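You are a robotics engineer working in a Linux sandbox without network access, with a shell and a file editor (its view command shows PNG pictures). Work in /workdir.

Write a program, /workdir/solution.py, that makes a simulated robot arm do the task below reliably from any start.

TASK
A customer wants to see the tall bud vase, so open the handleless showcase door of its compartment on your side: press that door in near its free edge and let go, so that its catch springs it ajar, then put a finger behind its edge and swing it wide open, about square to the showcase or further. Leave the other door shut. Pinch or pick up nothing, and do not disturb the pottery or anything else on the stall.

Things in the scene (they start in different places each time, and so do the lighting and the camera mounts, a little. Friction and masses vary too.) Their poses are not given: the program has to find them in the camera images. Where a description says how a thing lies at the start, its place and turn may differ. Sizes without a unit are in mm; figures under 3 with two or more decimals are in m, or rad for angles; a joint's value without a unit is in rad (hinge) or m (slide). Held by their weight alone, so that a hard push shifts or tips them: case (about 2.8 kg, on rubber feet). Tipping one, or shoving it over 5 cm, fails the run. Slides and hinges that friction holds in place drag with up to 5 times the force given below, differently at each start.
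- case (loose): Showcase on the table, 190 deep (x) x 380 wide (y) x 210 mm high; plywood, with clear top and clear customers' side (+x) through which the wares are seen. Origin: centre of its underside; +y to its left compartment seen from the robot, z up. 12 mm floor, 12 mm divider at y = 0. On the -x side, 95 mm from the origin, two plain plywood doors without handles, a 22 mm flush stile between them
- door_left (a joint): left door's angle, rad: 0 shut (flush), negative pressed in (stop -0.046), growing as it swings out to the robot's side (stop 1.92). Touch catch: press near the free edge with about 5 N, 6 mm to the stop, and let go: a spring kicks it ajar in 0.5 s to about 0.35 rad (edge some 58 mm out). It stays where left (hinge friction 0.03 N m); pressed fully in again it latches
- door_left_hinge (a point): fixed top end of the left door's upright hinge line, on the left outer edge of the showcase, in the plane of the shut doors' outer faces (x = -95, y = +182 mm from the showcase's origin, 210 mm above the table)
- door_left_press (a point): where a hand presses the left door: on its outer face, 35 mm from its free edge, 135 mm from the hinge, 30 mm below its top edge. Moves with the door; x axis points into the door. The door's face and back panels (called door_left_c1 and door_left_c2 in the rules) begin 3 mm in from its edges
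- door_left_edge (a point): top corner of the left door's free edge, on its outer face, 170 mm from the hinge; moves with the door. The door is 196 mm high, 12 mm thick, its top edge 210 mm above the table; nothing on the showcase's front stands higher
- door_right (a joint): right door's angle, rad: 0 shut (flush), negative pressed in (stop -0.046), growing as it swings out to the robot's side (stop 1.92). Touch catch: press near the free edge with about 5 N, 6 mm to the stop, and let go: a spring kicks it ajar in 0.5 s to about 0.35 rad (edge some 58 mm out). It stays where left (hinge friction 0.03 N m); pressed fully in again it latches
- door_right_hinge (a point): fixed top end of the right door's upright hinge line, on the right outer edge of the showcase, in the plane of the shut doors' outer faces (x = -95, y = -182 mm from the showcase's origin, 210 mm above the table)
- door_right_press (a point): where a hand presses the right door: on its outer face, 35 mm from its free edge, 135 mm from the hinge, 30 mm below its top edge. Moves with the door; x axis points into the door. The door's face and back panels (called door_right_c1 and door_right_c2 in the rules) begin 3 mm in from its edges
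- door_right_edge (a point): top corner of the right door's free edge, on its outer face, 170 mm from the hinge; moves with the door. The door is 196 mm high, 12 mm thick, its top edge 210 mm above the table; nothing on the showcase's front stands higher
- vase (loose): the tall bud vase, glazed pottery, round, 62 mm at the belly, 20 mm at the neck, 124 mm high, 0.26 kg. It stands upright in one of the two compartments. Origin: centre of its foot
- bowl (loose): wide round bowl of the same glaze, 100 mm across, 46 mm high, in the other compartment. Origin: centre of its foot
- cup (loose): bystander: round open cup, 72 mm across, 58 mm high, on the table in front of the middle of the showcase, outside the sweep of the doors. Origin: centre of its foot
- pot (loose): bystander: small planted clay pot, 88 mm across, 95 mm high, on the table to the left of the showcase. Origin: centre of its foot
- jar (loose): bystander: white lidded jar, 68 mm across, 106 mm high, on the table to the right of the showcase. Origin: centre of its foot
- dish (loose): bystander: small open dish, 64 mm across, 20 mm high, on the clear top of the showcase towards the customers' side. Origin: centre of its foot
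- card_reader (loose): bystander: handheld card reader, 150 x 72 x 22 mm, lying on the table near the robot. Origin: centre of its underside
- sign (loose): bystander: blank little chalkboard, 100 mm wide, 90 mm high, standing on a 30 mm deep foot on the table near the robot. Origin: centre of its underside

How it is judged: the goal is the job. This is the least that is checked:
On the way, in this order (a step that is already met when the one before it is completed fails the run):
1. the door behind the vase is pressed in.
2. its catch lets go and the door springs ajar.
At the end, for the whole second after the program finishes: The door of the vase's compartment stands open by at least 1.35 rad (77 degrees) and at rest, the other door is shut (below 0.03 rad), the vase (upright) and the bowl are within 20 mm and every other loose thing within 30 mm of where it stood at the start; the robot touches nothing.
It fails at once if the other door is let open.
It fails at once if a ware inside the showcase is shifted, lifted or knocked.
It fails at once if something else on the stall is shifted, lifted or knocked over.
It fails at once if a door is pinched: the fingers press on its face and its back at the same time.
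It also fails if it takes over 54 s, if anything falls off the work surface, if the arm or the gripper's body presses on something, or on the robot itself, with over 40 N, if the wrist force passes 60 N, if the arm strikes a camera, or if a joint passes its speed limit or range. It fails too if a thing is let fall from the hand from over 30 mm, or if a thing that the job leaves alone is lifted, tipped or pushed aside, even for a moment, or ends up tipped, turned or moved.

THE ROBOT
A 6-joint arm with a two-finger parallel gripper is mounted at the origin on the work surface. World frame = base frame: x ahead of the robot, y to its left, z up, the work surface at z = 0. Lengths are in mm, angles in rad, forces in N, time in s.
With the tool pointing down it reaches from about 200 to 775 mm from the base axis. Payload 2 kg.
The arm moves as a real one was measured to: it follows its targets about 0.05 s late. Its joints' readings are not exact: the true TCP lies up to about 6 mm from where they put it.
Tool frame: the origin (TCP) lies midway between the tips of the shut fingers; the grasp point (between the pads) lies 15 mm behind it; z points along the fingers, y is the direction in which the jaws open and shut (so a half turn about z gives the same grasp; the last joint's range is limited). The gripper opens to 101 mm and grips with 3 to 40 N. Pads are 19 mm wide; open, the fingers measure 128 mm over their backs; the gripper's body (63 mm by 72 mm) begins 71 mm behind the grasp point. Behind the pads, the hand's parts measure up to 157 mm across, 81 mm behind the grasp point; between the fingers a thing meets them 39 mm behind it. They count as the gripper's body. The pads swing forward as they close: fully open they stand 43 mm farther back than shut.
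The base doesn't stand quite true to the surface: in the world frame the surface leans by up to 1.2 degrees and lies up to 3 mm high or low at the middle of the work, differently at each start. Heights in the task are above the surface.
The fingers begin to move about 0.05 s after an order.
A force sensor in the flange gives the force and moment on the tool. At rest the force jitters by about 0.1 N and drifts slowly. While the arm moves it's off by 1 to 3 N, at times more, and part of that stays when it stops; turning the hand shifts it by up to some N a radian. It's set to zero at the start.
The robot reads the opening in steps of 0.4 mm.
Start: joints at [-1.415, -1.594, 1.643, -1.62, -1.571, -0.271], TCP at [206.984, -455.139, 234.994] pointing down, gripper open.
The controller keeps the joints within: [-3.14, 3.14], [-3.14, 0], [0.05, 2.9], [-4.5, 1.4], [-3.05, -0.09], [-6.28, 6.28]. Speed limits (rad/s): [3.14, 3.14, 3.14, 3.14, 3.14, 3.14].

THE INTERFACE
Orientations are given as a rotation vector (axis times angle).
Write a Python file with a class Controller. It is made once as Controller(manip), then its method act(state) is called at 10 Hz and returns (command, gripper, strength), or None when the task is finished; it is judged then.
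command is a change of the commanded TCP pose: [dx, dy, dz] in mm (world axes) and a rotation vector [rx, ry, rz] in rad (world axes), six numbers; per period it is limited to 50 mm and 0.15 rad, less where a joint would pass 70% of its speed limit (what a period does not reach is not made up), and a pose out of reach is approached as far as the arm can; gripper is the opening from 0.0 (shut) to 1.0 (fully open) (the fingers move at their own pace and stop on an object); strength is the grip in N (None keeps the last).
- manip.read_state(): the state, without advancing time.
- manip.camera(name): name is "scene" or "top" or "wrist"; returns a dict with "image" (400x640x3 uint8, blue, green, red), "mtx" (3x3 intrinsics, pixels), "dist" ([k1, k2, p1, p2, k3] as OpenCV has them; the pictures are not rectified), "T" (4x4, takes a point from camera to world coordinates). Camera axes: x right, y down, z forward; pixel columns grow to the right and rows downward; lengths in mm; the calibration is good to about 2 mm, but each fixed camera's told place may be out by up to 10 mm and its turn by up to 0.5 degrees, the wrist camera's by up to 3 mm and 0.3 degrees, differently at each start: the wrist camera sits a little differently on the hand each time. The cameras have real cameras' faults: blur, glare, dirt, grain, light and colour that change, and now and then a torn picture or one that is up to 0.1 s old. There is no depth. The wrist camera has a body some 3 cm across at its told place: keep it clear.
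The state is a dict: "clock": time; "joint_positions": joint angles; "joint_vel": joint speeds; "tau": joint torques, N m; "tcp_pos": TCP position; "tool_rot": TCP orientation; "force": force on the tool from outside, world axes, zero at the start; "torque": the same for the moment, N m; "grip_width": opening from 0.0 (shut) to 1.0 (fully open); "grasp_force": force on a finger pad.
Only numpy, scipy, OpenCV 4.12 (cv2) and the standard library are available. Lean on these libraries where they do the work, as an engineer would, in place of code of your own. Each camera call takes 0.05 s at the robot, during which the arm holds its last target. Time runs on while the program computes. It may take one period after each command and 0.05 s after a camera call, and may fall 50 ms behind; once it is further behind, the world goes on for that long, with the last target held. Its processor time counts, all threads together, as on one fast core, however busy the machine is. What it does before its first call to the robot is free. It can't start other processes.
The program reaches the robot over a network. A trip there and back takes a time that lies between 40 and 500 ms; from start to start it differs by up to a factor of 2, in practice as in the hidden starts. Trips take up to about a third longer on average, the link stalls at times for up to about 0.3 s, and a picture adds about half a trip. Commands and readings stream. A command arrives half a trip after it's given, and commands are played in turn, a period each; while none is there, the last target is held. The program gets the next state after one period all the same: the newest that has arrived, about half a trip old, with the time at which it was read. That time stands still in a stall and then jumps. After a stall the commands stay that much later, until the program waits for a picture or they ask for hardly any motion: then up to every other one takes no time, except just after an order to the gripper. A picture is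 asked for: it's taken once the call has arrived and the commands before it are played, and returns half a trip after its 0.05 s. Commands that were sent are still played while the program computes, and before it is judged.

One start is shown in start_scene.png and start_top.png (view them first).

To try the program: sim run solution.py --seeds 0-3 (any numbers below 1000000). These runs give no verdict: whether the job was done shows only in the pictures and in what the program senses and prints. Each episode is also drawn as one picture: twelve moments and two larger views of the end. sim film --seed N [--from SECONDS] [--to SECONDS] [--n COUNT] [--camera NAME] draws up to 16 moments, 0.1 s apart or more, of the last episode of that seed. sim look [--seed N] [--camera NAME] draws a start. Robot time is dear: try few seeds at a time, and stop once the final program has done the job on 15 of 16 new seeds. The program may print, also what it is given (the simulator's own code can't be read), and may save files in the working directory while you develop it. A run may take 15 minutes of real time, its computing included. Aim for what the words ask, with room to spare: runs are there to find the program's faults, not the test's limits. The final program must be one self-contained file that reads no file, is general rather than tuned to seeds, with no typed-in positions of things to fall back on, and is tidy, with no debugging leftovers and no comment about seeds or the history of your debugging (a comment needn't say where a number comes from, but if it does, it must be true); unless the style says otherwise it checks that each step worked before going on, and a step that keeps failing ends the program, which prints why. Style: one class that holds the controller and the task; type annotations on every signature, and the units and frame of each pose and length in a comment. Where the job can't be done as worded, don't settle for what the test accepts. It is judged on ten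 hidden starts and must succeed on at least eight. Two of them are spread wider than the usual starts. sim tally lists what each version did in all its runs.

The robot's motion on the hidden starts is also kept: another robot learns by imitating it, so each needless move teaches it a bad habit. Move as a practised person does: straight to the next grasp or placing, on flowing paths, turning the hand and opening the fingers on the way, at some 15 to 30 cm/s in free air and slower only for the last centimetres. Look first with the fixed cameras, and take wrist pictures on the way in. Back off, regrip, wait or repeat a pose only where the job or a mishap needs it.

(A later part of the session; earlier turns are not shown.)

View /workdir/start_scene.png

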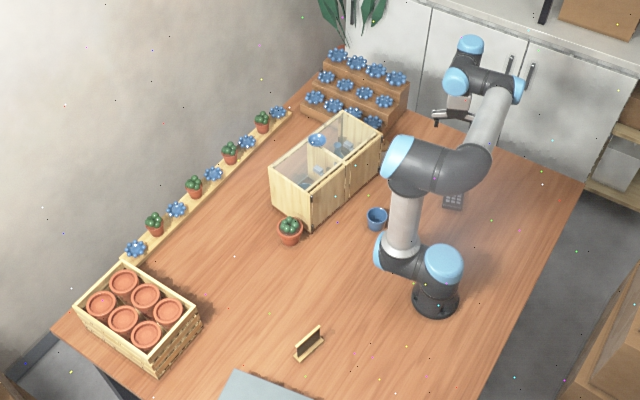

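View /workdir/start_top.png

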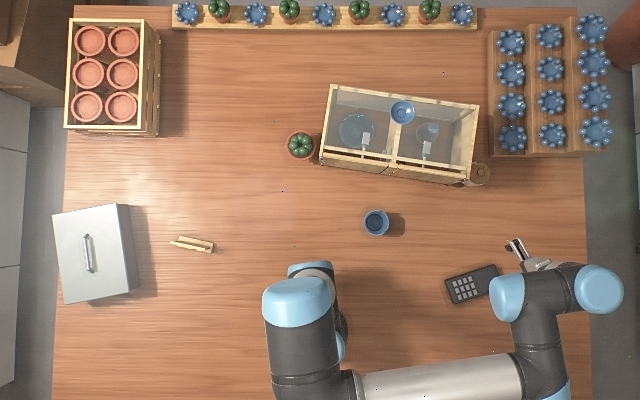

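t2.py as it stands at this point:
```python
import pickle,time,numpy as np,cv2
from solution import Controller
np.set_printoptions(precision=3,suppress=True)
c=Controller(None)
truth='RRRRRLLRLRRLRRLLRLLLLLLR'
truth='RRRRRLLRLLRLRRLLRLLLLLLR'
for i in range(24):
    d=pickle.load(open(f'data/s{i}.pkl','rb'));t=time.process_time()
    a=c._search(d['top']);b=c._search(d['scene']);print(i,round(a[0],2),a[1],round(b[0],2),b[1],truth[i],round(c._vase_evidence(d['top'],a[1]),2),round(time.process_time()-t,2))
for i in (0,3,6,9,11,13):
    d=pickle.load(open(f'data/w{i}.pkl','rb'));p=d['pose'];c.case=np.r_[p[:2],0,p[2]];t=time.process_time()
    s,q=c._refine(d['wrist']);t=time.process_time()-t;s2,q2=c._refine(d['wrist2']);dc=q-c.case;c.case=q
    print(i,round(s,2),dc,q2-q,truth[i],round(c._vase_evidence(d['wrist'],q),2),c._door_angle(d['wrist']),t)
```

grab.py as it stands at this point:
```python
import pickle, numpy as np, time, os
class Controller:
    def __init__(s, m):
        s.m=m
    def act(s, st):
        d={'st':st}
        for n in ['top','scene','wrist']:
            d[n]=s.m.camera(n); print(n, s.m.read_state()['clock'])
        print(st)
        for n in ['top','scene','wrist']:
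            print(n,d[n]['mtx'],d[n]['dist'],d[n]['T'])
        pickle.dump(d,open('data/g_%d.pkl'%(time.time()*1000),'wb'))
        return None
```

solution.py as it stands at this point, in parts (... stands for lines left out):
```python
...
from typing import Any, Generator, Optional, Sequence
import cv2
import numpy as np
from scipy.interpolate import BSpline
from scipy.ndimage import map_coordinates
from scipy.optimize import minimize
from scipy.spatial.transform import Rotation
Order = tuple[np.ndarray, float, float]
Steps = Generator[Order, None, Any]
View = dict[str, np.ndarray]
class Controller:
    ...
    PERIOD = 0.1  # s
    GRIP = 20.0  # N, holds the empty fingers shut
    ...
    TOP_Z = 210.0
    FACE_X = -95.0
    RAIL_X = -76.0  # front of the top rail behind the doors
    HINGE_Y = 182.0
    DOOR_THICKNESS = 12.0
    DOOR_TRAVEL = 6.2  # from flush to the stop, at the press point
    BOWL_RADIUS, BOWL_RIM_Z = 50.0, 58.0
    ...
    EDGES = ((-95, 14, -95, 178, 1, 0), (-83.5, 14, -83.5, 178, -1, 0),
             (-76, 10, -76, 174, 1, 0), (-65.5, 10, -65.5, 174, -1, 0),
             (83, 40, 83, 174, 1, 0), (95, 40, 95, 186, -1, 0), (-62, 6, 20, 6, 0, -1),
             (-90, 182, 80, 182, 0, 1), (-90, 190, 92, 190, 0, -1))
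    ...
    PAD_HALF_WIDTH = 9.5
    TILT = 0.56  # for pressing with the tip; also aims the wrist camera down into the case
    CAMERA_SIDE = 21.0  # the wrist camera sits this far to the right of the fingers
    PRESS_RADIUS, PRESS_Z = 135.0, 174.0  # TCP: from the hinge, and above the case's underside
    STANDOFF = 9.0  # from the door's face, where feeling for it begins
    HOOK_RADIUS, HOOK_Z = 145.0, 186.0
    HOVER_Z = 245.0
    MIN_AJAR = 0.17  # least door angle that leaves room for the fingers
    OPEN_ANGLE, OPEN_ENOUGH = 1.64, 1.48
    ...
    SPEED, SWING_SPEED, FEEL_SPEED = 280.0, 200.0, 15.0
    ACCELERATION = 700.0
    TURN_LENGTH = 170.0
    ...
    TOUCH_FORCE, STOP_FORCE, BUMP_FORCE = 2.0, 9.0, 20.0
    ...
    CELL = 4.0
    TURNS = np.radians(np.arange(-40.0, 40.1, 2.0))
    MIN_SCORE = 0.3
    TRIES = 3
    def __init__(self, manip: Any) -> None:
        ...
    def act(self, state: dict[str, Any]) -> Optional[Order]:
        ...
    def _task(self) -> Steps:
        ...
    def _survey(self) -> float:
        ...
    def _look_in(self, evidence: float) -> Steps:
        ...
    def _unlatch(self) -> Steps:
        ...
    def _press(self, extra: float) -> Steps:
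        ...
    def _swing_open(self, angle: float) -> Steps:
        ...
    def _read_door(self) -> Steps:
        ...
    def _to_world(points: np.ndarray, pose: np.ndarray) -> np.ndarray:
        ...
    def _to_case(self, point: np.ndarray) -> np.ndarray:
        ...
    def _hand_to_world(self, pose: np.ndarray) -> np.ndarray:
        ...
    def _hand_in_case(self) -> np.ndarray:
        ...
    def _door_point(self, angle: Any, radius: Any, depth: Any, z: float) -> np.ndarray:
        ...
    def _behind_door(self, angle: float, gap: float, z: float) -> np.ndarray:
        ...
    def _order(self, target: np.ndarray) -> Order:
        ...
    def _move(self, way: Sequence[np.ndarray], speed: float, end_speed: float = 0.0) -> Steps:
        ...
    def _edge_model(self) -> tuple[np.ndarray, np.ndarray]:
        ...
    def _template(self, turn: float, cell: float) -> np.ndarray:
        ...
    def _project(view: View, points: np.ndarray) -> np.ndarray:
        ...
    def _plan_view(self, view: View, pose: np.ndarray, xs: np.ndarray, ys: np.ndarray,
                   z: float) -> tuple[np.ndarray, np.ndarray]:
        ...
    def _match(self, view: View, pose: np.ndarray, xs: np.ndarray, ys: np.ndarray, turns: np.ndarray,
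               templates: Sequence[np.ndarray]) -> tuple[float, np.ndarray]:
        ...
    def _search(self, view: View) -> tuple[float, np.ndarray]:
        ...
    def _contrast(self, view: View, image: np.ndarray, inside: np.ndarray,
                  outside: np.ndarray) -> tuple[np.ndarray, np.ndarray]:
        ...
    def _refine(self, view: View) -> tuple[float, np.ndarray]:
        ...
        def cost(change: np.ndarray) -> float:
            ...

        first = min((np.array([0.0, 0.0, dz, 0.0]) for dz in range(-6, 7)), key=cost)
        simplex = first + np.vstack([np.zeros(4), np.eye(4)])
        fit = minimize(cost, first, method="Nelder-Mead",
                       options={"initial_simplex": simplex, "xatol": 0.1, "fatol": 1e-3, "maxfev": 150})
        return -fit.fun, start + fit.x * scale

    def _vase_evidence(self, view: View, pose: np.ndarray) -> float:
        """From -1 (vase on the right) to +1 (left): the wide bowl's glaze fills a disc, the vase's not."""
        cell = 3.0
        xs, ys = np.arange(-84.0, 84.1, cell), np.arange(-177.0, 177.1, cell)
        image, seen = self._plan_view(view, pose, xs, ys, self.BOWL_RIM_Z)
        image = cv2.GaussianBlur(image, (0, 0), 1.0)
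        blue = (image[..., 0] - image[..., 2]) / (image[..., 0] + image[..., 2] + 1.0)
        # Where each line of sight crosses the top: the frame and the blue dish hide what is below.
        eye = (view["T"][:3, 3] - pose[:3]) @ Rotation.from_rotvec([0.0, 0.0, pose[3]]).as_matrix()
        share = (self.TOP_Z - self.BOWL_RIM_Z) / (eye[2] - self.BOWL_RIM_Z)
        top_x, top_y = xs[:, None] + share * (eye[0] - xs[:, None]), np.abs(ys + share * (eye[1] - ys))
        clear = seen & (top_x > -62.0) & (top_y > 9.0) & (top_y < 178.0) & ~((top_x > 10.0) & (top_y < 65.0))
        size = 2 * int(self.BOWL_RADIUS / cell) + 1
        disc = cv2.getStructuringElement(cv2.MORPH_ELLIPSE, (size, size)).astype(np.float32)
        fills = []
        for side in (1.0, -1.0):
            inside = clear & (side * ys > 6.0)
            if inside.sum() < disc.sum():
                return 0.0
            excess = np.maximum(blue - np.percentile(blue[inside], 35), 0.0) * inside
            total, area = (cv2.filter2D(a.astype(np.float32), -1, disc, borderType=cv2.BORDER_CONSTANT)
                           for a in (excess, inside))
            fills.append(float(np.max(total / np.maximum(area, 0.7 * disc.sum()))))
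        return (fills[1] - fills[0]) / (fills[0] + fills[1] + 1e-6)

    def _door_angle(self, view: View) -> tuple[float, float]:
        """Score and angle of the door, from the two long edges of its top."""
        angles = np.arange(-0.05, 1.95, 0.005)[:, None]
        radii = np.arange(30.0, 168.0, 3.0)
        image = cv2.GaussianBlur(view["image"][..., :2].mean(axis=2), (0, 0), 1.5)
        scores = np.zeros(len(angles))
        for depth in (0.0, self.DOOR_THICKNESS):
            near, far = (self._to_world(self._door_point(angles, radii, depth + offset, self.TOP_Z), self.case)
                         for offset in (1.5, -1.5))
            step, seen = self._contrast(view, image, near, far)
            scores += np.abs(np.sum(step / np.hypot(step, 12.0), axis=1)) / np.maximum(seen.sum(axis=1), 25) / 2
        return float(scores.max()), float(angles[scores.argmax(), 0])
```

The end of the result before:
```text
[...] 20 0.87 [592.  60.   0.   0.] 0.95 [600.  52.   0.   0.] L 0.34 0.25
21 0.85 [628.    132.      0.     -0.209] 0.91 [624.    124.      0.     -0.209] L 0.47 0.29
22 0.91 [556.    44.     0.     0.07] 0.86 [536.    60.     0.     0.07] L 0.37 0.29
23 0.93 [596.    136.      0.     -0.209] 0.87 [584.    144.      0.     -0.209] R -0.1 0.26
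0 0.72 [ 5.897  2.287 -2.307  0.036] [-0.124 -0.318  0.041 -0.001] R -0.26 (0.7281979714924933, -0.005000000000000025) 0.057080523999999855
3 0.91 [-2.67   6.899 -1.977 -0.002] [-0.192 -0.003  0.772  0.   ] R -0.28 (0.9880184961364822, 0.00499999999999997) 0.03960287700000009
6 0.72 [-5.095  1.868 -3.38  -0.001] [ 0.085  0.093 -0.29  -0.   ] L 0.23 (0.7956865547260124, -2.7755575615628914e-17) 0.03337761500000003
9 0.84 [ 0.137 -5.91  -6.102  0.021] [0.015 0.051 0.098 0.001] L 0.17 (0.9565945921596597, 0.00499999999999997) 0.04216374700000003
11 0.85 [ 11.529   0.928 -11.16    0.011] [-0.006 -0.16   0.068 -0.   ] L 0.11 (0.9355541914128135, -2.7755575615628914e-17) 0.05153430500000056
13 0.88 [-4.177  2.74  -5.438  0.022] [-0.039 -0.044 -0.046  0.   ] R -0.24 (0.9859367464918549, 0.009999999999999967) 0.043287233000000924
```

```bash
cd /workdir; cat > t3.py <<'E'
import pickle,time,numpy as np,cv2
from solution import Controller
c=Controller(None);ims=[]
xs, ys = np.arange(-84.0, 84.1, 3), np.arange(-177.0, 177.1, 3)
def f(v,p):
    im,seen=c._plan_view(v,p,xs,ys,58.);im=cv2.GaussianBlur(im,(0,0),1.)
    b=(im[...,0]-im[...,2])/(im[...,0]+im[...,2]+1)
    lo,hi=np.percentile(b,[20,99]);g=np.clip((b-lo)/(hi-lo),0,1)*255
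    return cv2.resize(np.hstack([im,np.dstack([g]*3)]).astype(np.uint8),None,fx=2.5,fy=2.5)
for i in range(24):
    d=pickle.load(open(f'data/s{i}.pkl','rb'));ims.append(f(d['top'],c._search(d['top'])[1]))
for i in (0,3,6,9,11,13):
    d=pickle.load(open(f'data/w{i}.pkl','rb'));p=d['pose'];c.case=np.r_[p[:2],0,p[2]]
    ims.append(f(d['wrist'],c._refine(d['wrist'])[1]))
cv2.imwrite('m.png',np.vstack([np.hstack(ims[i*3:i*3+3]) for i in range(10)]))
E
python3 t3.py
```

View /workdir/m.png

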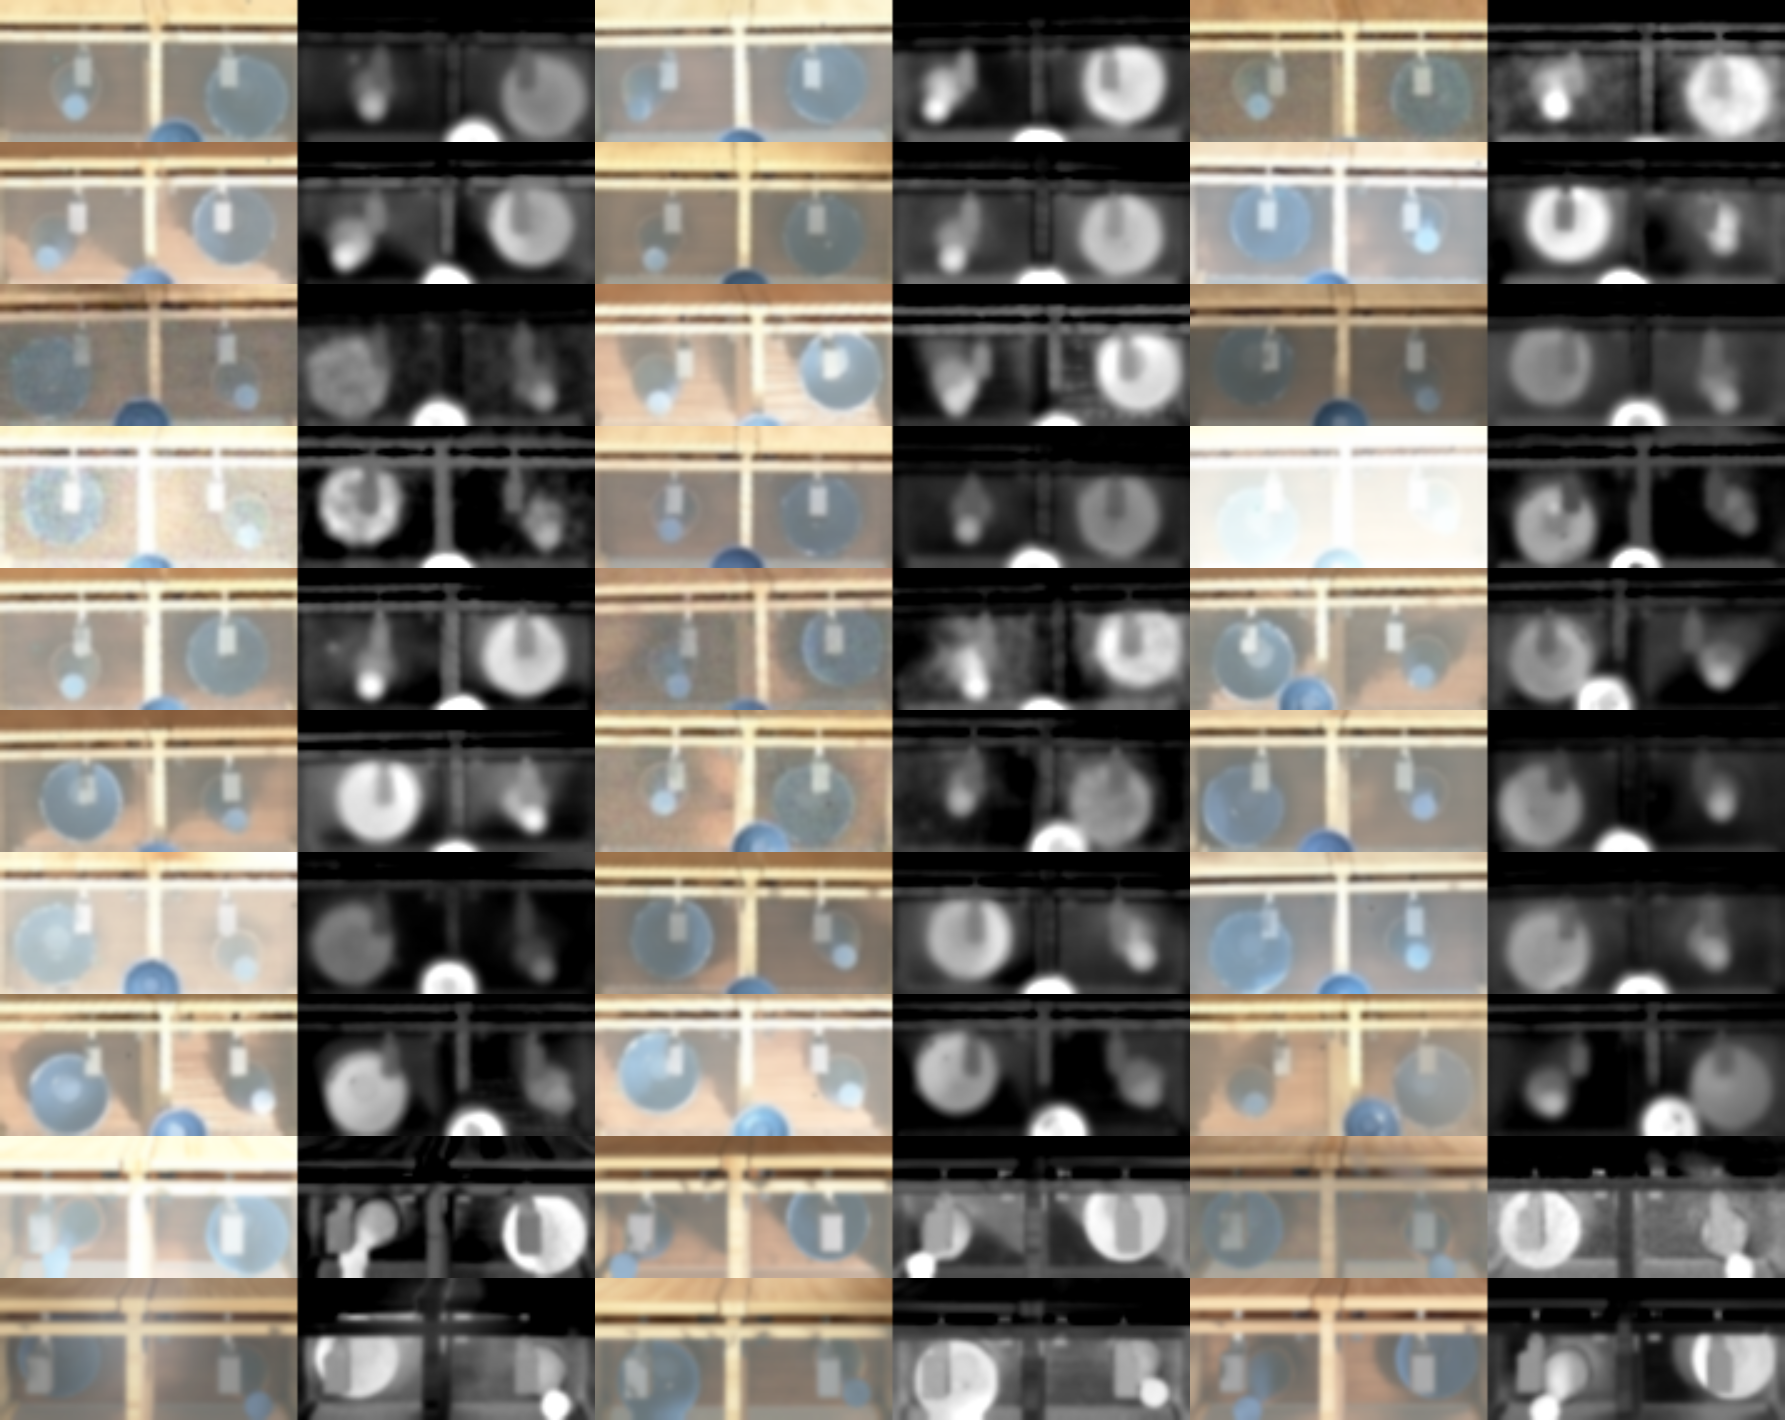

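```bash
cd /workdir; python3 - <<'E'
s=open('solution.py').read()
a=s.index('    def _vase_evidence');b=s.index('    def _door_angle')
s=s[:a]+'''    def _vase_evidence(self, view: View, pose: np.ndarray) -> float:
        """From -1 (vase on the right) to +1 (left): the bowl's side is the one with a wide blue rim."""
        colour = cv2.GaussianBlur(view["image"].astype(np.float32), (0, 0), 1.0)
        blue = (colour[..., 0] - colour[..., 2]) / (colour[..., 0] + colour[..., 2] + 1.0)
        around = np.linspace(0.0, 2 * np.pi, 24, endpoint=False)
        spokes = np.column_stack([np.cos(around), np.sin(around), np.zeros_like(around)])
        rims = []
        for side in (1.0, -1.0):
            centres = np.array([[[x, side * y, self.BOWL_RIM_Z]]  # mm, case frame
                                for x in range(-40, 41, 4) for y in range(54, 135, 4)])
            inside, outside = (self._to_world(centres + (self.BOWL_RADIUS + offset) * spokes, pose)
                               for offset in (-7.0, 5.0))
            step, _ = self._contrast(view, blue, inside, outside)
            rims.append(max(float(np.percentile(step, 40, axis=1).max()), 0.0))
        return (rims[1] - rims[0]) / (rims[0] + rims[1] + 0.005)

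'''+s[b:]
open('solution.py','w').write(s)
E
python3 t2.py | awk '{print}' | cut -c1-200
cat > devtail.py <<'E'

import pickle,time
Base=Controller
class Cam:
    def __init__(s,m,log): s.m=m;s.log=log
    def camera(s,n):
        v=s.m.camera(n);s.log['views'].append((n,v,len(s.log['st'])));return v
class Controller(Base):
    def __init__(s,m):
        s.log={'views':[],'st':[],'ev':[]};super().__init__(Cam(m,s.log))
    def act(s,st):
        try: r=super().act(st)
        except Exception:
            import traceback;traceback.print_exc();r=None
        s.log['st'].append((st,s.hand.copy()))
        if r is None:
            s.log['case']=s.case;s.log['side']=s.side
            pickle.dump(s.log,open('data/g_%d.pkl'%(time.time()*1000),'wb'))
        return r
    def _vase_evidence(s,*a):
        r=super()._vase_evidence(*a);print('evid',round(r,2));return r
    def _refine(s,v):
        r=super()._refine(v);print('refine',round(r[0],2),np.round(r[1],2),np.round(r[1]-s.case,2));return r
    def _door_angle(s,v):
        r=super()._door_angle(v);print('door',np.round(r,3),'t',s.state['clock']);return r
E
cat > dev.sh <<'E'
cat solution.py devtail.py > dev.py
for s in "$@"; do sim run dev.py --seeds $s | grep -v '^1 run'; mv data/g_*.pkl data/r$s.pkl; done
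E
cat > tr.py <<'E'
import pickle,sys,numpy as np
from solution import Controller
np.set_printoptions(precision=1,suppress=True,linewidth=200,floatmode='fixed')
L=pickle.load(open(f'data/r{sys.argv[1]}.pkl','rb'));c=Controller(None);c.case=L['case']
for i,(st,h) in enumerate(L['st']):
    p=c._to_case(st['tcp_pos'])
    if len(sys.argv)>2 and not(p[2]<200 and st['clock']<float(sys.argv[2])): continue
    print(i,'%.2f'%st['clock'],'cmd',c._to_case(h[:3]),'pos',p,'F',c._to_case(st['force']+c.case[:3]))
E
bash dev.sh 3 6; python3 tr.py 3
```

```text
0 0.87 [648.    -24.      0.     -0.244] 0.75 [620.    -24.      0.     -0.244] R -0.55 0.27
1 0.78 [664.     52.      0.      0.209] 0.75 [668.     52.      0.      0.209] R -0.23 0.28
2 0.89 [700.     40.      0.     -0.209] 0.66 [676.     56.      0.     -0.209] R -0.3 0.28
3 0.91 [636.      0.      0.      0.035] 0.87 [640.     12.      0.      0.035] R -0.27 0.27
4 0.88 [656.    -76.      0.     -0.209] 0.85 [660.    -68.      0.     -0.209] R -0.59 0.32
5 0.85 [624.    -60.      0.     -0.105] 0.86 [628.    -56.      0.     -0.105] L 0.56 0.29
6 0.85 [616.    32.     0.    -0.07] 0.81 [632.    40.     0.    -0.07] L 0.48 0.27
7 0.88 [692.    80.     0.    -0.14] 0.76 [676.    80.     0.    -0.14] R -0.34 0.27
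8 0.87 [640.    92.     0.     0.14] 0.77 [648.    84.     0.     0.14] L 0.57 0.27
9 0.75 [632.   -16.     0.     0.14] 0.78 [616.    -4.     0.     0.14] L 0.59 0.26
10 0.85 [688.    -76.      0.     -0.175] 0.84 [692.    -68.      0.     -0.175] R -0.52 0.25
11 0.54 [608.     -8.      0.     -0.244] 0.88 [608.     -4.      0.     -0.244] L 0.18 0.26
12 0.88 [620.     16.      0.     -0.175] 0.84 [624.     4.     0.    -0.14] R -0.68 0.27
13 0.89 [696.   132.     0.    -0.14] 0.82 [684.   124.     0.    -0.14] R -0.5 0.26
14 0.84 [612.    -96.      0.      0.175] 0.89 [612.    -84.      0.      0.175] L 0.27 0.25
15 0.86 [672.     -8.      0.     -0.244] 0.8 [660.     -4.      0.     -0.244] L 0.61 0.26
16 0.92 [568.    28.     0.    -0.07] 0.9 [564.    52.     0.    -0.07] R -0.23 0.25
17 0.91 [ 564.   -108.      0.     -0.07] 0.82 [ 588.   -108.      0.     -0.07] L 0.5 0.26
18 0.78 [552.    -28.      0.     -0.209] 0.8 [548.    -28.      0.     -0.209] L 0.74 0.26
19 0.86 [680.    -16.      0.     -0.209] 0.87 [660.    -16.      0.     -0.209] L 0.41 0.26
20 0.87 [592.  60.   0.   0.] 0.95 [600.  52.   0.   0.] L 0.51 0.25
21 0.85 [628.    132.      0.     -0.209] 0.91 [624.    124.      0.     -0.209] L 0.56 0.25
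22 0.91 [556.    44.     0.     0.07] 0.86 [536.    60.     0.     0.07] L 0.43 0.25
23 0.93 [596.    136.      0.     -0.209] 0.87 [584.    144.      0.     -0.209] R -0.27 0.3
0 0.72 [ 5.897  2.287 -2.307  0.036] [-0.124 -0.318  0.041 -0.001] R -0.45 (0.7281979714924933, -0.005000000000000025) 0.056048182999999696
3 0.91 [-2.67   6.899 -1.977 -0.002] [-0.192 -0.003  0.772  0.   ] R -0.56 (0.9880184961364822, 0.00499999999999997) 0.04575455700000042
6 0.72 [-5.095  1.868 -3.38  -0.001] [ 0.085  0.093 -0.29  -0.   ] L 0.59 (0.7956865547260124, -2.7755575615628914e-17) 0.05177304000000049
9 0.84 [ 0.137 -5.91  -6.102  0.021] [0.015 0.051 0.098 0.001] L 0.26 (0.9565945921596597, 0.00499999999999997) 0.041704822000000696
11 0.85 [ 11.529   0.928 -11.16    0.011] [-0.006 -0.16   0.068 -0.   ] L 0.37 (0.9355541914128135, -2.7755575615628914e-17) 0.049454950999999525
13 0.88 [-4.177  2.74  -5.438  0.022] [-0.039 -0.044 -0.046  0.   ] R -0.55 (0.9859367464918549, 0.009999999999999967) 0.04273085200000004
seed 3: ran (11.67 s, 0.21 s of it while the program computed)
  peaks (forces smoothed over 0.04 s; joint_speed as a share of its limit): {'wrist_N': 6.34, 'joint_speed': 0.44}
  printed:
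    evid -0.27
    refine 0.86 [ 6.3412e+02  1.2500e+01 -5.0600e+00  5.0000e-02] [-3.88  6.5  -5.06  0.02]
    evid -0.48
    door [0.517 0.34 ] t 6.8667
    door [0.572 1.62 ] t 10.1333
    The right door stands open at 1.62 rad.
seed 3 drawn, picture: /workdir/pics/film_33_3.png
seed 6: ran (12.18 s, 0.23 s of it while the program computed)
  peaks (forces smoothed over 0.04 s; joint_speed as a share of its limit): {'wrist_N': 9.2, 'joint_speed': 0.45}
  printed:
    evid 0.48
    refine 0.68 [ 6.1802e+02  3.8830e+01 -3.7300e+00 -5.0000e-02] [-5.98  2.83 -3.73  0.02]
    evid 0.56
    door [0.545 0.36 ] t 7.4167
    door [0.575 1.695] t 10.6833
    The left door stands open at 1.69 rad.
seed 6 drawn, picture: /workdir/pics/film_34_6.png
0 0.00 cmd [-449.8 -441.7  241.1] pos [-451.6 -444.1  240.1] F [0.0 0.0 0.0]
1 0.60 cmd [-444.4 -434.9  244.3] pos [-451.5 -444.0  240.1] F [-0.3 -0.4 -0.1]
2 0.70 cmd [-435.5 -423.4  249.5] pos [-450.1 -442.1  240.9] F [-0.4 -1.8 -0.5]
3 0.79 cmd [-422.8 -407.3  256.5] pos [-445.9 -436.8  243.3] F [-1.1 -0.6 -1.6]
4 0.89 cmd [-408.0 -388.4  264.3] pos [-437.9 -426.6  247.9] F [-0.5 -0.0 -1.2]
5 1.00 cmd [-393.2 -369.3  271.8] pos [-425.2 -410.4  255.1] F [-0.9 -0.9 -1.3]
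6 1.10 cmd [-378.2 -350.2  278.9] pos [-410.7 -392.0  262.8] F [-0.2 -0.0 -1.0]
7 1.20 cmd [-363.2 -331.0  285.6] pos [-395.8 -372.9  270.5] F [-1.2 -0.6 -1.6]
8 1.30 cmd [-348.1 -311.8  291.9] pos [-380.9 -353.8  277.7] F [-0.5 -0.1 -1.1]
9 1.39 cmd [-333.0 -292.5  297.8] pos [-367.1 -336.2  283.9] F [-0.6 -0.2  0.2]
10 1.50 cmd [-317.9 -273.1  303.2] pos [-350.8 -315.4  290.8] F [-1.8 -0.3 -1.3]
11 1.60 cmd [-302.7 -253.6  308.3] pos [-335.7 -296.1  296.7] F [-1.3 -1.2  0.2]
12 1.70 cmd [-287.4 -234.1  312.9] pos [-320.6 -276.7  302.3] F [-0.9 -0.1  0.2]
13 1.80 cmd [-272.1 -214.6  317.1] pos [-305.4 -257.3  307.4] F [-0.9 -0.8 -1.1]
14 1.90 cmd [-256.8 -195.0  320.9] pos [-290.1 -237.8  312.1] F [-1.3 -0.6 -1.8]
15 2.00 cmd [-241.4 -175.4  324.2] pos [-274.8 -218.2  316.4] F [-1.6  0.1 -0.2]
16 2.10 cmd [-226.1 -155.7  327.1] pos [-259.5 -198.7  320.2] F [-2.7 -0.4 -1.0]
17 2.20 cmd [-210.6 -136.0  329.5] pos [-244.2 -179.0  323.6] F [-1.9  1.0 -1.3]
18 2.30 cmd [-195.2 -116.3  331.5] pos [-228.8 -159.4  326.6] F [-0.8 -0.3 -1.0]
19 2.40 cmd [-179.8  -96.5  333.1] pos [-213.4 -139.7  329.1] F [-1.5 -0.8 -0.0]
20 2.50 cmd [-164.3  -76.8  334.2] pos [-197.9 -120.0  331.2] F [-1.7 -0.4 -0.9]
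21 2.59 cmd [-151.1  -59.9  334.8] pos [-183.8 -101.9  332.7] F [-1.3 -0.2 -2.5]
22 2.70 cmd [-141.7  -47.8  335.0] pos [-167.1  -80.5  334.0] F [-1.1  0.6 -2.5]
23 2.79 cmd [-136.0  -40.6  335.1] pos [-154.6  -64.4  334.7] F [-0.9 -0.9 -0.8]
24 2.90 cmd [-134.1  -38.1  335.1] pos [-143.4  -50.0  334.9] F [-1.2  0.6 -1.8]
25 3.00 cmd [-134.1  -38.1  335.1] pos [-137.1  -41.9  335.0] F [-1.5  0.3 -1.5]
26 3.10 cmd [-134.2  -38.3  331.6] pos [-134.5  -38.5  335.0] F [-1.8 -0.2 -1.2]
27 3.37 cmd [-134.5  -38.9  321.4] pos [-134.1  -38.1  335.0] F [-1.7 -0.7 -0.6]
28 3.46 cmd [-134.9  -39.8  304.4] pos [-134.2  -38.3  332.6] F [-2.1 -0.3 -0.6]
29 3.57 cmd [-135.1  -41.1  280.5] pos [-134.4  -38.8  323.5] F [-2.4  0.7  0.5]
30 3.67 cmd [-134.6  -42.7  252.9] pos [-134.7  -39.7  307.7] F [-2.3 -0.1  0.2]
31 3.77 cmd [-132.8  -44.2  225.4] pos [-134.9  -41.0  285.1] F [-1.5  0.5  0.0]
32 3.86 cmd [-129.3  -45.5  200.9] pos [-134.5  -42.4  260.5] F [-2.3  0.5 -1.8]
33 3.97 cmd [-123.8  -46.5  183.8] pos [-133.0  -44.0  230.5] F [-2.3  0.4 -1.0]
34 4.07 cmd [-116.7  -46.9  175.3] pos [-129.8  -45.3  205.4] F [-2.2 -0.6 -1.6]
35 4.16 cmd [-112.0  -47.0  174.0] pos [-125.3  -46.2  188.1] F [-0.7 -0.1 -1.2]
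36 4.26 cmd [-110.5  -47.0  174.0] pos [-118.7  -46.8  177.3] F [-0.9  0.1 -1.0]
37 4.37 cmd [-109.0  -47.0  174.0] pos [-113.1  -46.9  173.9] F [-1.6 -0.6 -0.7]
38 4.47 cmd [-107.5  -47.0  174.0] pos [-110.8  -47.0  173.8] F [-2.6 -0.1 -0.5]
39 4.57 cmd [-106.0  -47.0  174.0] pos [-109.3  -47.0  174.0] F [-2.5 -0.0 -0.6]
40 4.67 cmd [-104.5  -47.0  174.0] pos [-107.8  -47.0  174.0] F [-2.2  0.4 -0.9]
41 4.77 cmd [-103.0  -47.0  174.0] pos [-106.3  -47.0  174.0] F [-2.6  0.4 -1.0]
42 4.86 cmd [-101.5  -47.0  174.0] pos [-105.0  -47.0  174.0] F [-2.3  0.7 -0.6]
43 4.96 cmd [-100.0  -47.0  174.0] pos [-103.5  -47.0  174.0] F [-5.6  0.4 -0.2]
44 5.07 cmd [-98.5 -47.0 174.0] pos [-102.0  -47.0  174.0] F [-6.8  0.3  1.5]
45 5.17 cmd [-97.4 -47.0 174.0] pos [-100.5  -47.1  174.0] F [-7.2  0.5  0.9]
46 5.27 cmd [-97.4 -47.0 174.0] pos [-99.0 -47.1 174.0] F [-7.2  0.7  0.8]
47 5.37 cmd [-97.4 -47.0 174.0] pos [-97.8 -47.1 174.0] F [-7.1  0.4  1.7]
48 5.47 cmd [-100.9  -47.0  174.2] pos [-97.5 -47.1 174.0] F [-7.3  0.2  1.8]
49 5.57 cmd [-111.0  -47.0  175.2] pos [-97.6 -47.2 174.0] F [-5.6  0.3  1.6]
50 5.67 cmd [-127.8  -47.0  178.0] pos [-100.5  -47.0  174.0] F [-3.3  0.2  0.1]
51 5.77 cmd [-146.9  -47.0  184.6] pos [-109.5  -47.0  174.5] F [-1.3 -0.3 -2.1]
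52 5.87 cmd [-158.9  -47.0  193.6] pos [-124.9  -47.0  177.2] F [-1.3  0.7 -2.4]
53 5.96 cmd [-164.7  -47.0  205.1] pos [-141.9  -47.0  182.5] F [-1.5 -0.8 -1.2]
54 6.06 cmd [-164.6  -46.8  219.2] pos [-155.8  -47.1  191.1] F [-3.1 -0.7 -0.4]
55 6.17 cmd [-159.1  -45.5  230.8] pos [-163.7  -47.1  203.0] F [-3.8 -0.7 -1.0]
56 6.27 cmd [-147.3  -42.6  239.4] pos [-164.7  -47.0  216.6] F [-3.9  0.5 -1.2]
57 6.37 cmd [-133.2  -39.2  243.5] pos [-160.1  -45.9  228.9] F [-4.6  0.2 -1.1]
58 6.47 cmd [-122.3  -36.5  244.7] pos [-149.6  -43.5  238.3] F [-1.9 -0.6 -0.5]
59 6.57 cmd [-115.6  -34.9  245.0] pos [-135.8  -40.1  243.2] F [-0.4  0.9  0.4]
60 6.67 cmd [-113.3  -34.3  245.0] pos [-124.1  -37.1  244.6] F [-0.0  0.7 -0.0]
61 6.77 cmd [-113.3  -34.3  245.0] pos [-116.6  -35.1  244.8] F [ 0.2  0.8 -0.2]
62 6.87 cmd [-112.9  -34.3  241.5] pos [-113.4  -34.3  244.7] F [-1.9  0.0 -1.1]
63 7.13 cmd [-112.2  -34.2  231.3] pos [-113.2  -34.3  244.9] F [-2.8 -0.5 -0.6]
64 7.23 cmd [-111.8  -34.1  214.3] pos [-112.9  -34.3  242.2] F [-1.8 -0.8  0.1]
65 7.32 cmd [-112.3  -34.4  198.3] pos [-112.3  -34.3  235.2] F [-2.8 -0.2 -0.7]
66 7.43 cmd [-114.5  -35.6  190.0] pos [-111.8  -34.2  217.9] F [-1.9 -0.5 -3.6]
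67 7.53 cmd [-118.6  -37.2  187.0] pos [-111.7  -34.4  208.0] F [-0.7 -0.7  0.8]
68 7.63 cmd [-126.4  -39.1  186.0] pos [-113.4  -34.8  194.7] F [-1.9  0.1 -1.3]
69 7.72 cmd [-137.6  -42.0  186.0] pos [-116.0  -36.0  188.7] F [-2.0 -0.8 -1.0]
70 7.83 cmd [-149.8  -46.3  186.0] pos [-121.8  -37.9  186.4] F [-1.2 -0.7 -0.9]
71 7.93 cmd [-161.6  -51.7  186.0] pos [-130.9  -40.2  185.9] F [-2.0  0.8 -0.0]
72 8.03 cmd [-172.8  -58.1  186.0] pos [-142.5  -43.7  186.0] F [-1.8 -0.5 -0.7]
73 8.13 cmd [-183.4  -65.4  186.0] pos [-154.5  -48.4  186.0] F [-2.5 -1.2 -1.3]
74 8.22 cmd [-193.4  -73.7  186.0] pos [-165.1  -53.7  186.0] F [-2.3  0.3 -1.2]
75 8.33 cmd [-202.5  -82.8  186.0] pos [-177.0  -61.0  186.0] F [-1.8 -0.7 -1.2]
76 8.43 cmd [-210.9  -92.6  186.0] pos [-187.4  -68.7  186.0] F [-2.2 -0.5 -0.4]
77 8.53 cmd [-218.3 -103.2  186.0] pos [-196.2  -76.5  186.0] F [-2.0 -0.4 -1.2]
78 8.63 cmd [-224.8 -114.4  186.0] pos [-205.9  -86.7  186.0] F [-2.8 -0.2 -1.0]
79 8.73 cmd [-230.2 -126.1  186.0] pos [-213.8  -96.8  186.0] F [-2.7  0.4 -1.8]
80 8.83 cmd [-234.6 -138.2  186.0] pos [-220.8 -107.6  186.0] F [-3.0 -0.2 -0.7]
81 8.93 cmd [-237.9 -150.7  186.0] pos [-226.9 -119.0  186.0] F [-1.7 -1.1 -1.1]
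82 9.03 cmd [-239.8 -161.7  186.0] pos [-231.9 -130.9  186.0] F [-2.0 -0.1 -1.5]
83 9.13 cmd [-240.8 -168.3  186.0] pos [-235.9 -143.2  186.0] F [-2.8 -1.4 -1.6]
84 9.23 cmd [-241.1 -170.6  186.0] pos [-238.6 -155.1  186.0] F [-2.5 -1.1 -1.1]
85 9.33 cmd [-241.3 -168.8  188.5] pos [-240.2 -164.4  186.0] F [-3.0 -2.1 -1.2]
86 9.43 cmd [-241.5 -165.8  197.3] pos [-241.0 -169.3  186.0] F [-2.7 -1.6 -0.6]
87 9.53 cmd [-241.7 -163.0  212.4] pos [-241.3 -169.9  186.9] F [-2.5 -2.1 -0.2]
88 9.63 cmd [-241.8 -160.7  232.3] pos [-241.5 -167.6  191.7] F [-2.6 -1.8 -1.3]
89 9.73 cmd [-241.9 -159.4  247.7] pos [-241.7 -164.6  203.0] F [-2.3 -2.7 -1.2]
90 9.83 cmd [-242.0 -158.8  256.9] pos [-241.8 -162.0  220.2] F [-2.8 -2.3 -1.3]
91 9.93 cmd [-242.0 -158.6  260.0] pos [-241.7 -160.3  238.6] F [-3.2 -2.4  0.5]
92 10.03 cmd [-242.0 -158.6  260.0] pos [-241.8 -159.3  251.7] F [-2.6 -1.1 -1.4]
93 10.13 cmd [-242.0 -158.6  260.0] pos [-241.8 -158.9  258.4] F [-2.7 -2.2 -0.2]
```

View /workdir/pics/film_33_3.png

```bash
cd /workdir; python3 tr.py 6 7; cat > vw.py <<'E'
import pickle,sys,numpy as np,cv2
from solution import Controller
c=Controller(None);rows=[]
for s in sys.argv[1:]:
    L=pickle.load(open(f'data/r{s}.pkl','rb'));c.case=L['case'];c.side=L['side'];row=[]
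    W=[v for n,v,_ in L['views'] if n=='wrist']
    for k,v in enumerate([W[0],W[1],W[-1]]):
        im=v['image'].copy()
        if k==0: P=c.edge_points
        else:
            sc,a=c._door_angle(v);P=np.vstack([c._door_point(np.full(18,a),np.arange(0,171,10.),d,210.) for d in (0,12)])
            cv2.putText(im,f'{s}: {sc:.2f} {a:.2f}',(5,20),0,.7,(0,0,255),2)
        for p in c._project(v,c._to_world(P,c.case)): cv2.circle(im,tuple(np.int32(np.rint(p))),1,(0,0,255),-1)
        row.append(im)
    rows.append(np.hstack(row))
cv2.imwrite('m.png',np.vstack(rows))
E
python3 vw.py 3 6
```

View /workdir/m.png

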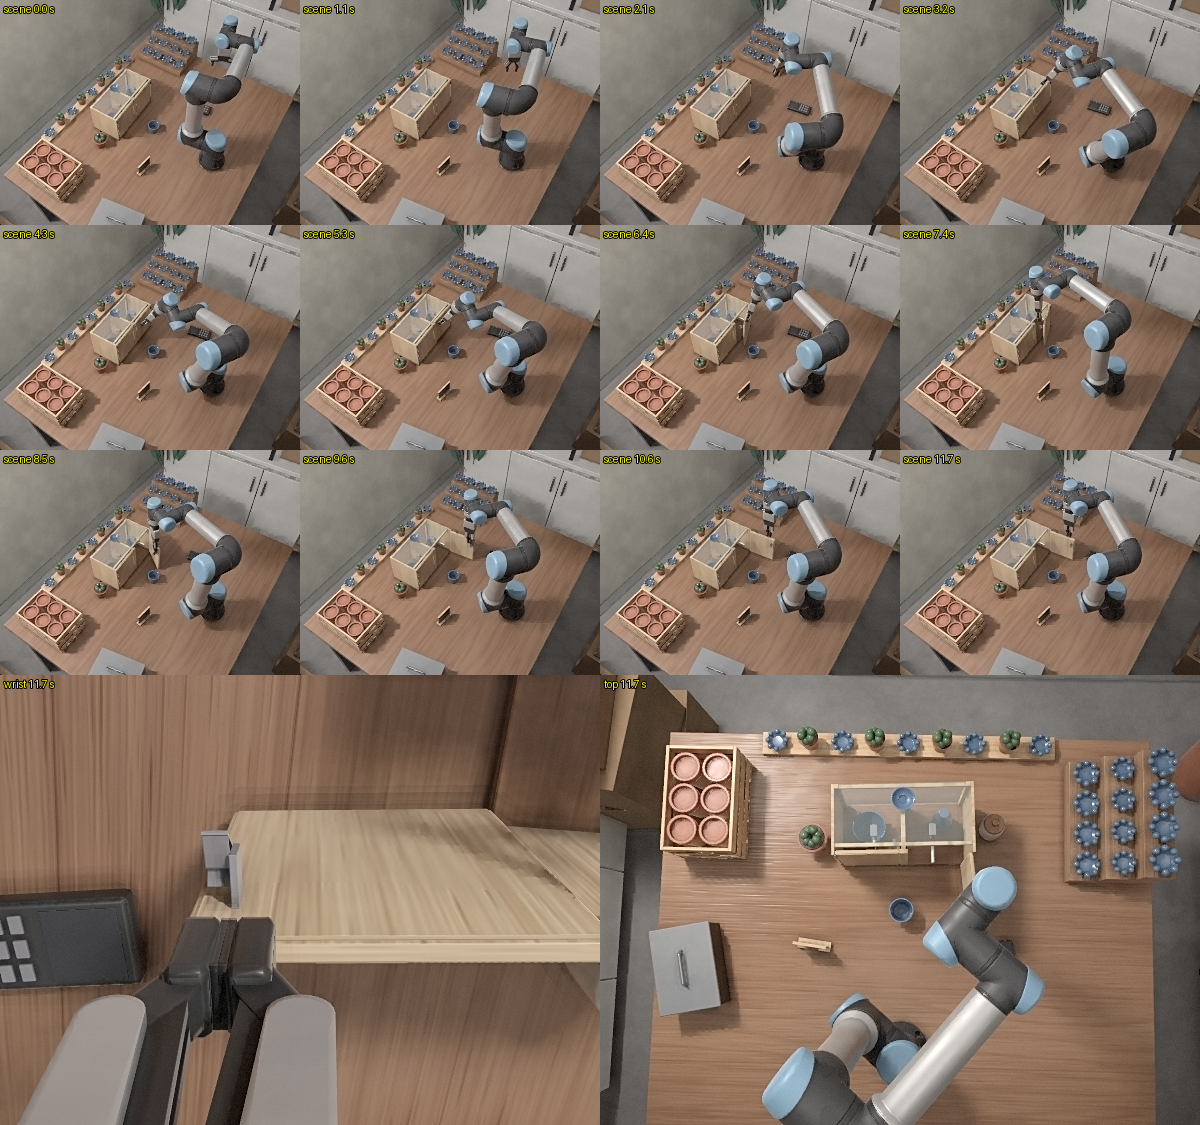

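```text
39 4.72 cmd [-112.0   47.0  174.0] pos [-124.5   49.3  186.7] F [-4.3 -1.3 -2.7]
40 4.82 cmd [-110.5   47.0  174.0] pos [-118.1   47.5  176.7] F [-2.7 -0.4 -1.8]
41 4.92 cmd [-109.0   47.0  174.0] pos [-113.1   47.0  173.9] F [-2.8 -1.0 -1.7]
42 5.02 cmd [-107.5   47.0  174.0] pos [-110.8   47.0  173.8] F [-4.5 -0.9 -0.9]
43 5.11 cmd [-106.0   47.0  174.0] pos [-109.4   47.0  174.0] F [-3.8 -1.2 -1.6]
44 5.22 cmd [-104.5   47.0  174.0] pos [-107.8   47.0  174.0] F [-4.3 -1.1 -1.6]
45 5.32 cmd [-103.0   47.0  174.0] pos [-106.3   47.0  174.0] F [-4.1 -1.1 -1.1]
46 5.42 cmd [-101.5   47.0  174.0] pos [-104.8   47.0  174.0] F [-4.2 -0.7 -1.0]
47 5.52 cmd [-100.0   47.0  174.0] pos [-103.4   47.0  173.9] F [-9.0 -1.1  1.9]
48 5.62 cmd [-98.5  47.0 174.0] pos [-102.0   47.0  173.9] F [-8.6 -1.2  1.5]
49 5.71 cmd [-97.3  47.0 174.0] pos [-100.6   47.0  173.9] F [-8.8 -1.0  0.9]
50 5.82 cmd [-97.3  47.0 174.0] pos [-99.0  47.0 173.9] F [-9.8 -1.1  0.9]
51 5.92 cmd [-97.3  47.0 174.0] pos [-97.8  47.1 173.9] F [-8.8 -0.9  0.8]
52 6.02 cmd [-100.8   47.0  174.2] pos [-97.6  47.1 173.9] F [-12.1  -1.0   2.4]
53 6.11 cmd [-110.9   47.0  175.2] pos [-97.6  47.1 173.9] F [-11.6  -0.6   2.3]
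54 6.22 cmd [-127.7   47.0  178.0] pos [-100.4   47.0  173.9] F [-5.0 -0.4 -0.4]
55 6.32 cmd [-146.8   47.0  184.6] pos [-109.4   47.0  174.5] F [-3.0  0.2 -3.0]
56 6.42 cmd [-158.8   47.0  193.6] pos [-124.8   47.1  177.1] F [-3.9 -1.1 -1.6]
57 6.51 cmd [-164.6   47.0  205.1] pos [-141.8   47.0  182.5] F [-4.5 -0.2 -2.1]
58 6.61 cmd [-164.6   46.8  219.1] pos [-155.7   47.0  191.0] F [-3.8 -1.9 -1.9]
```

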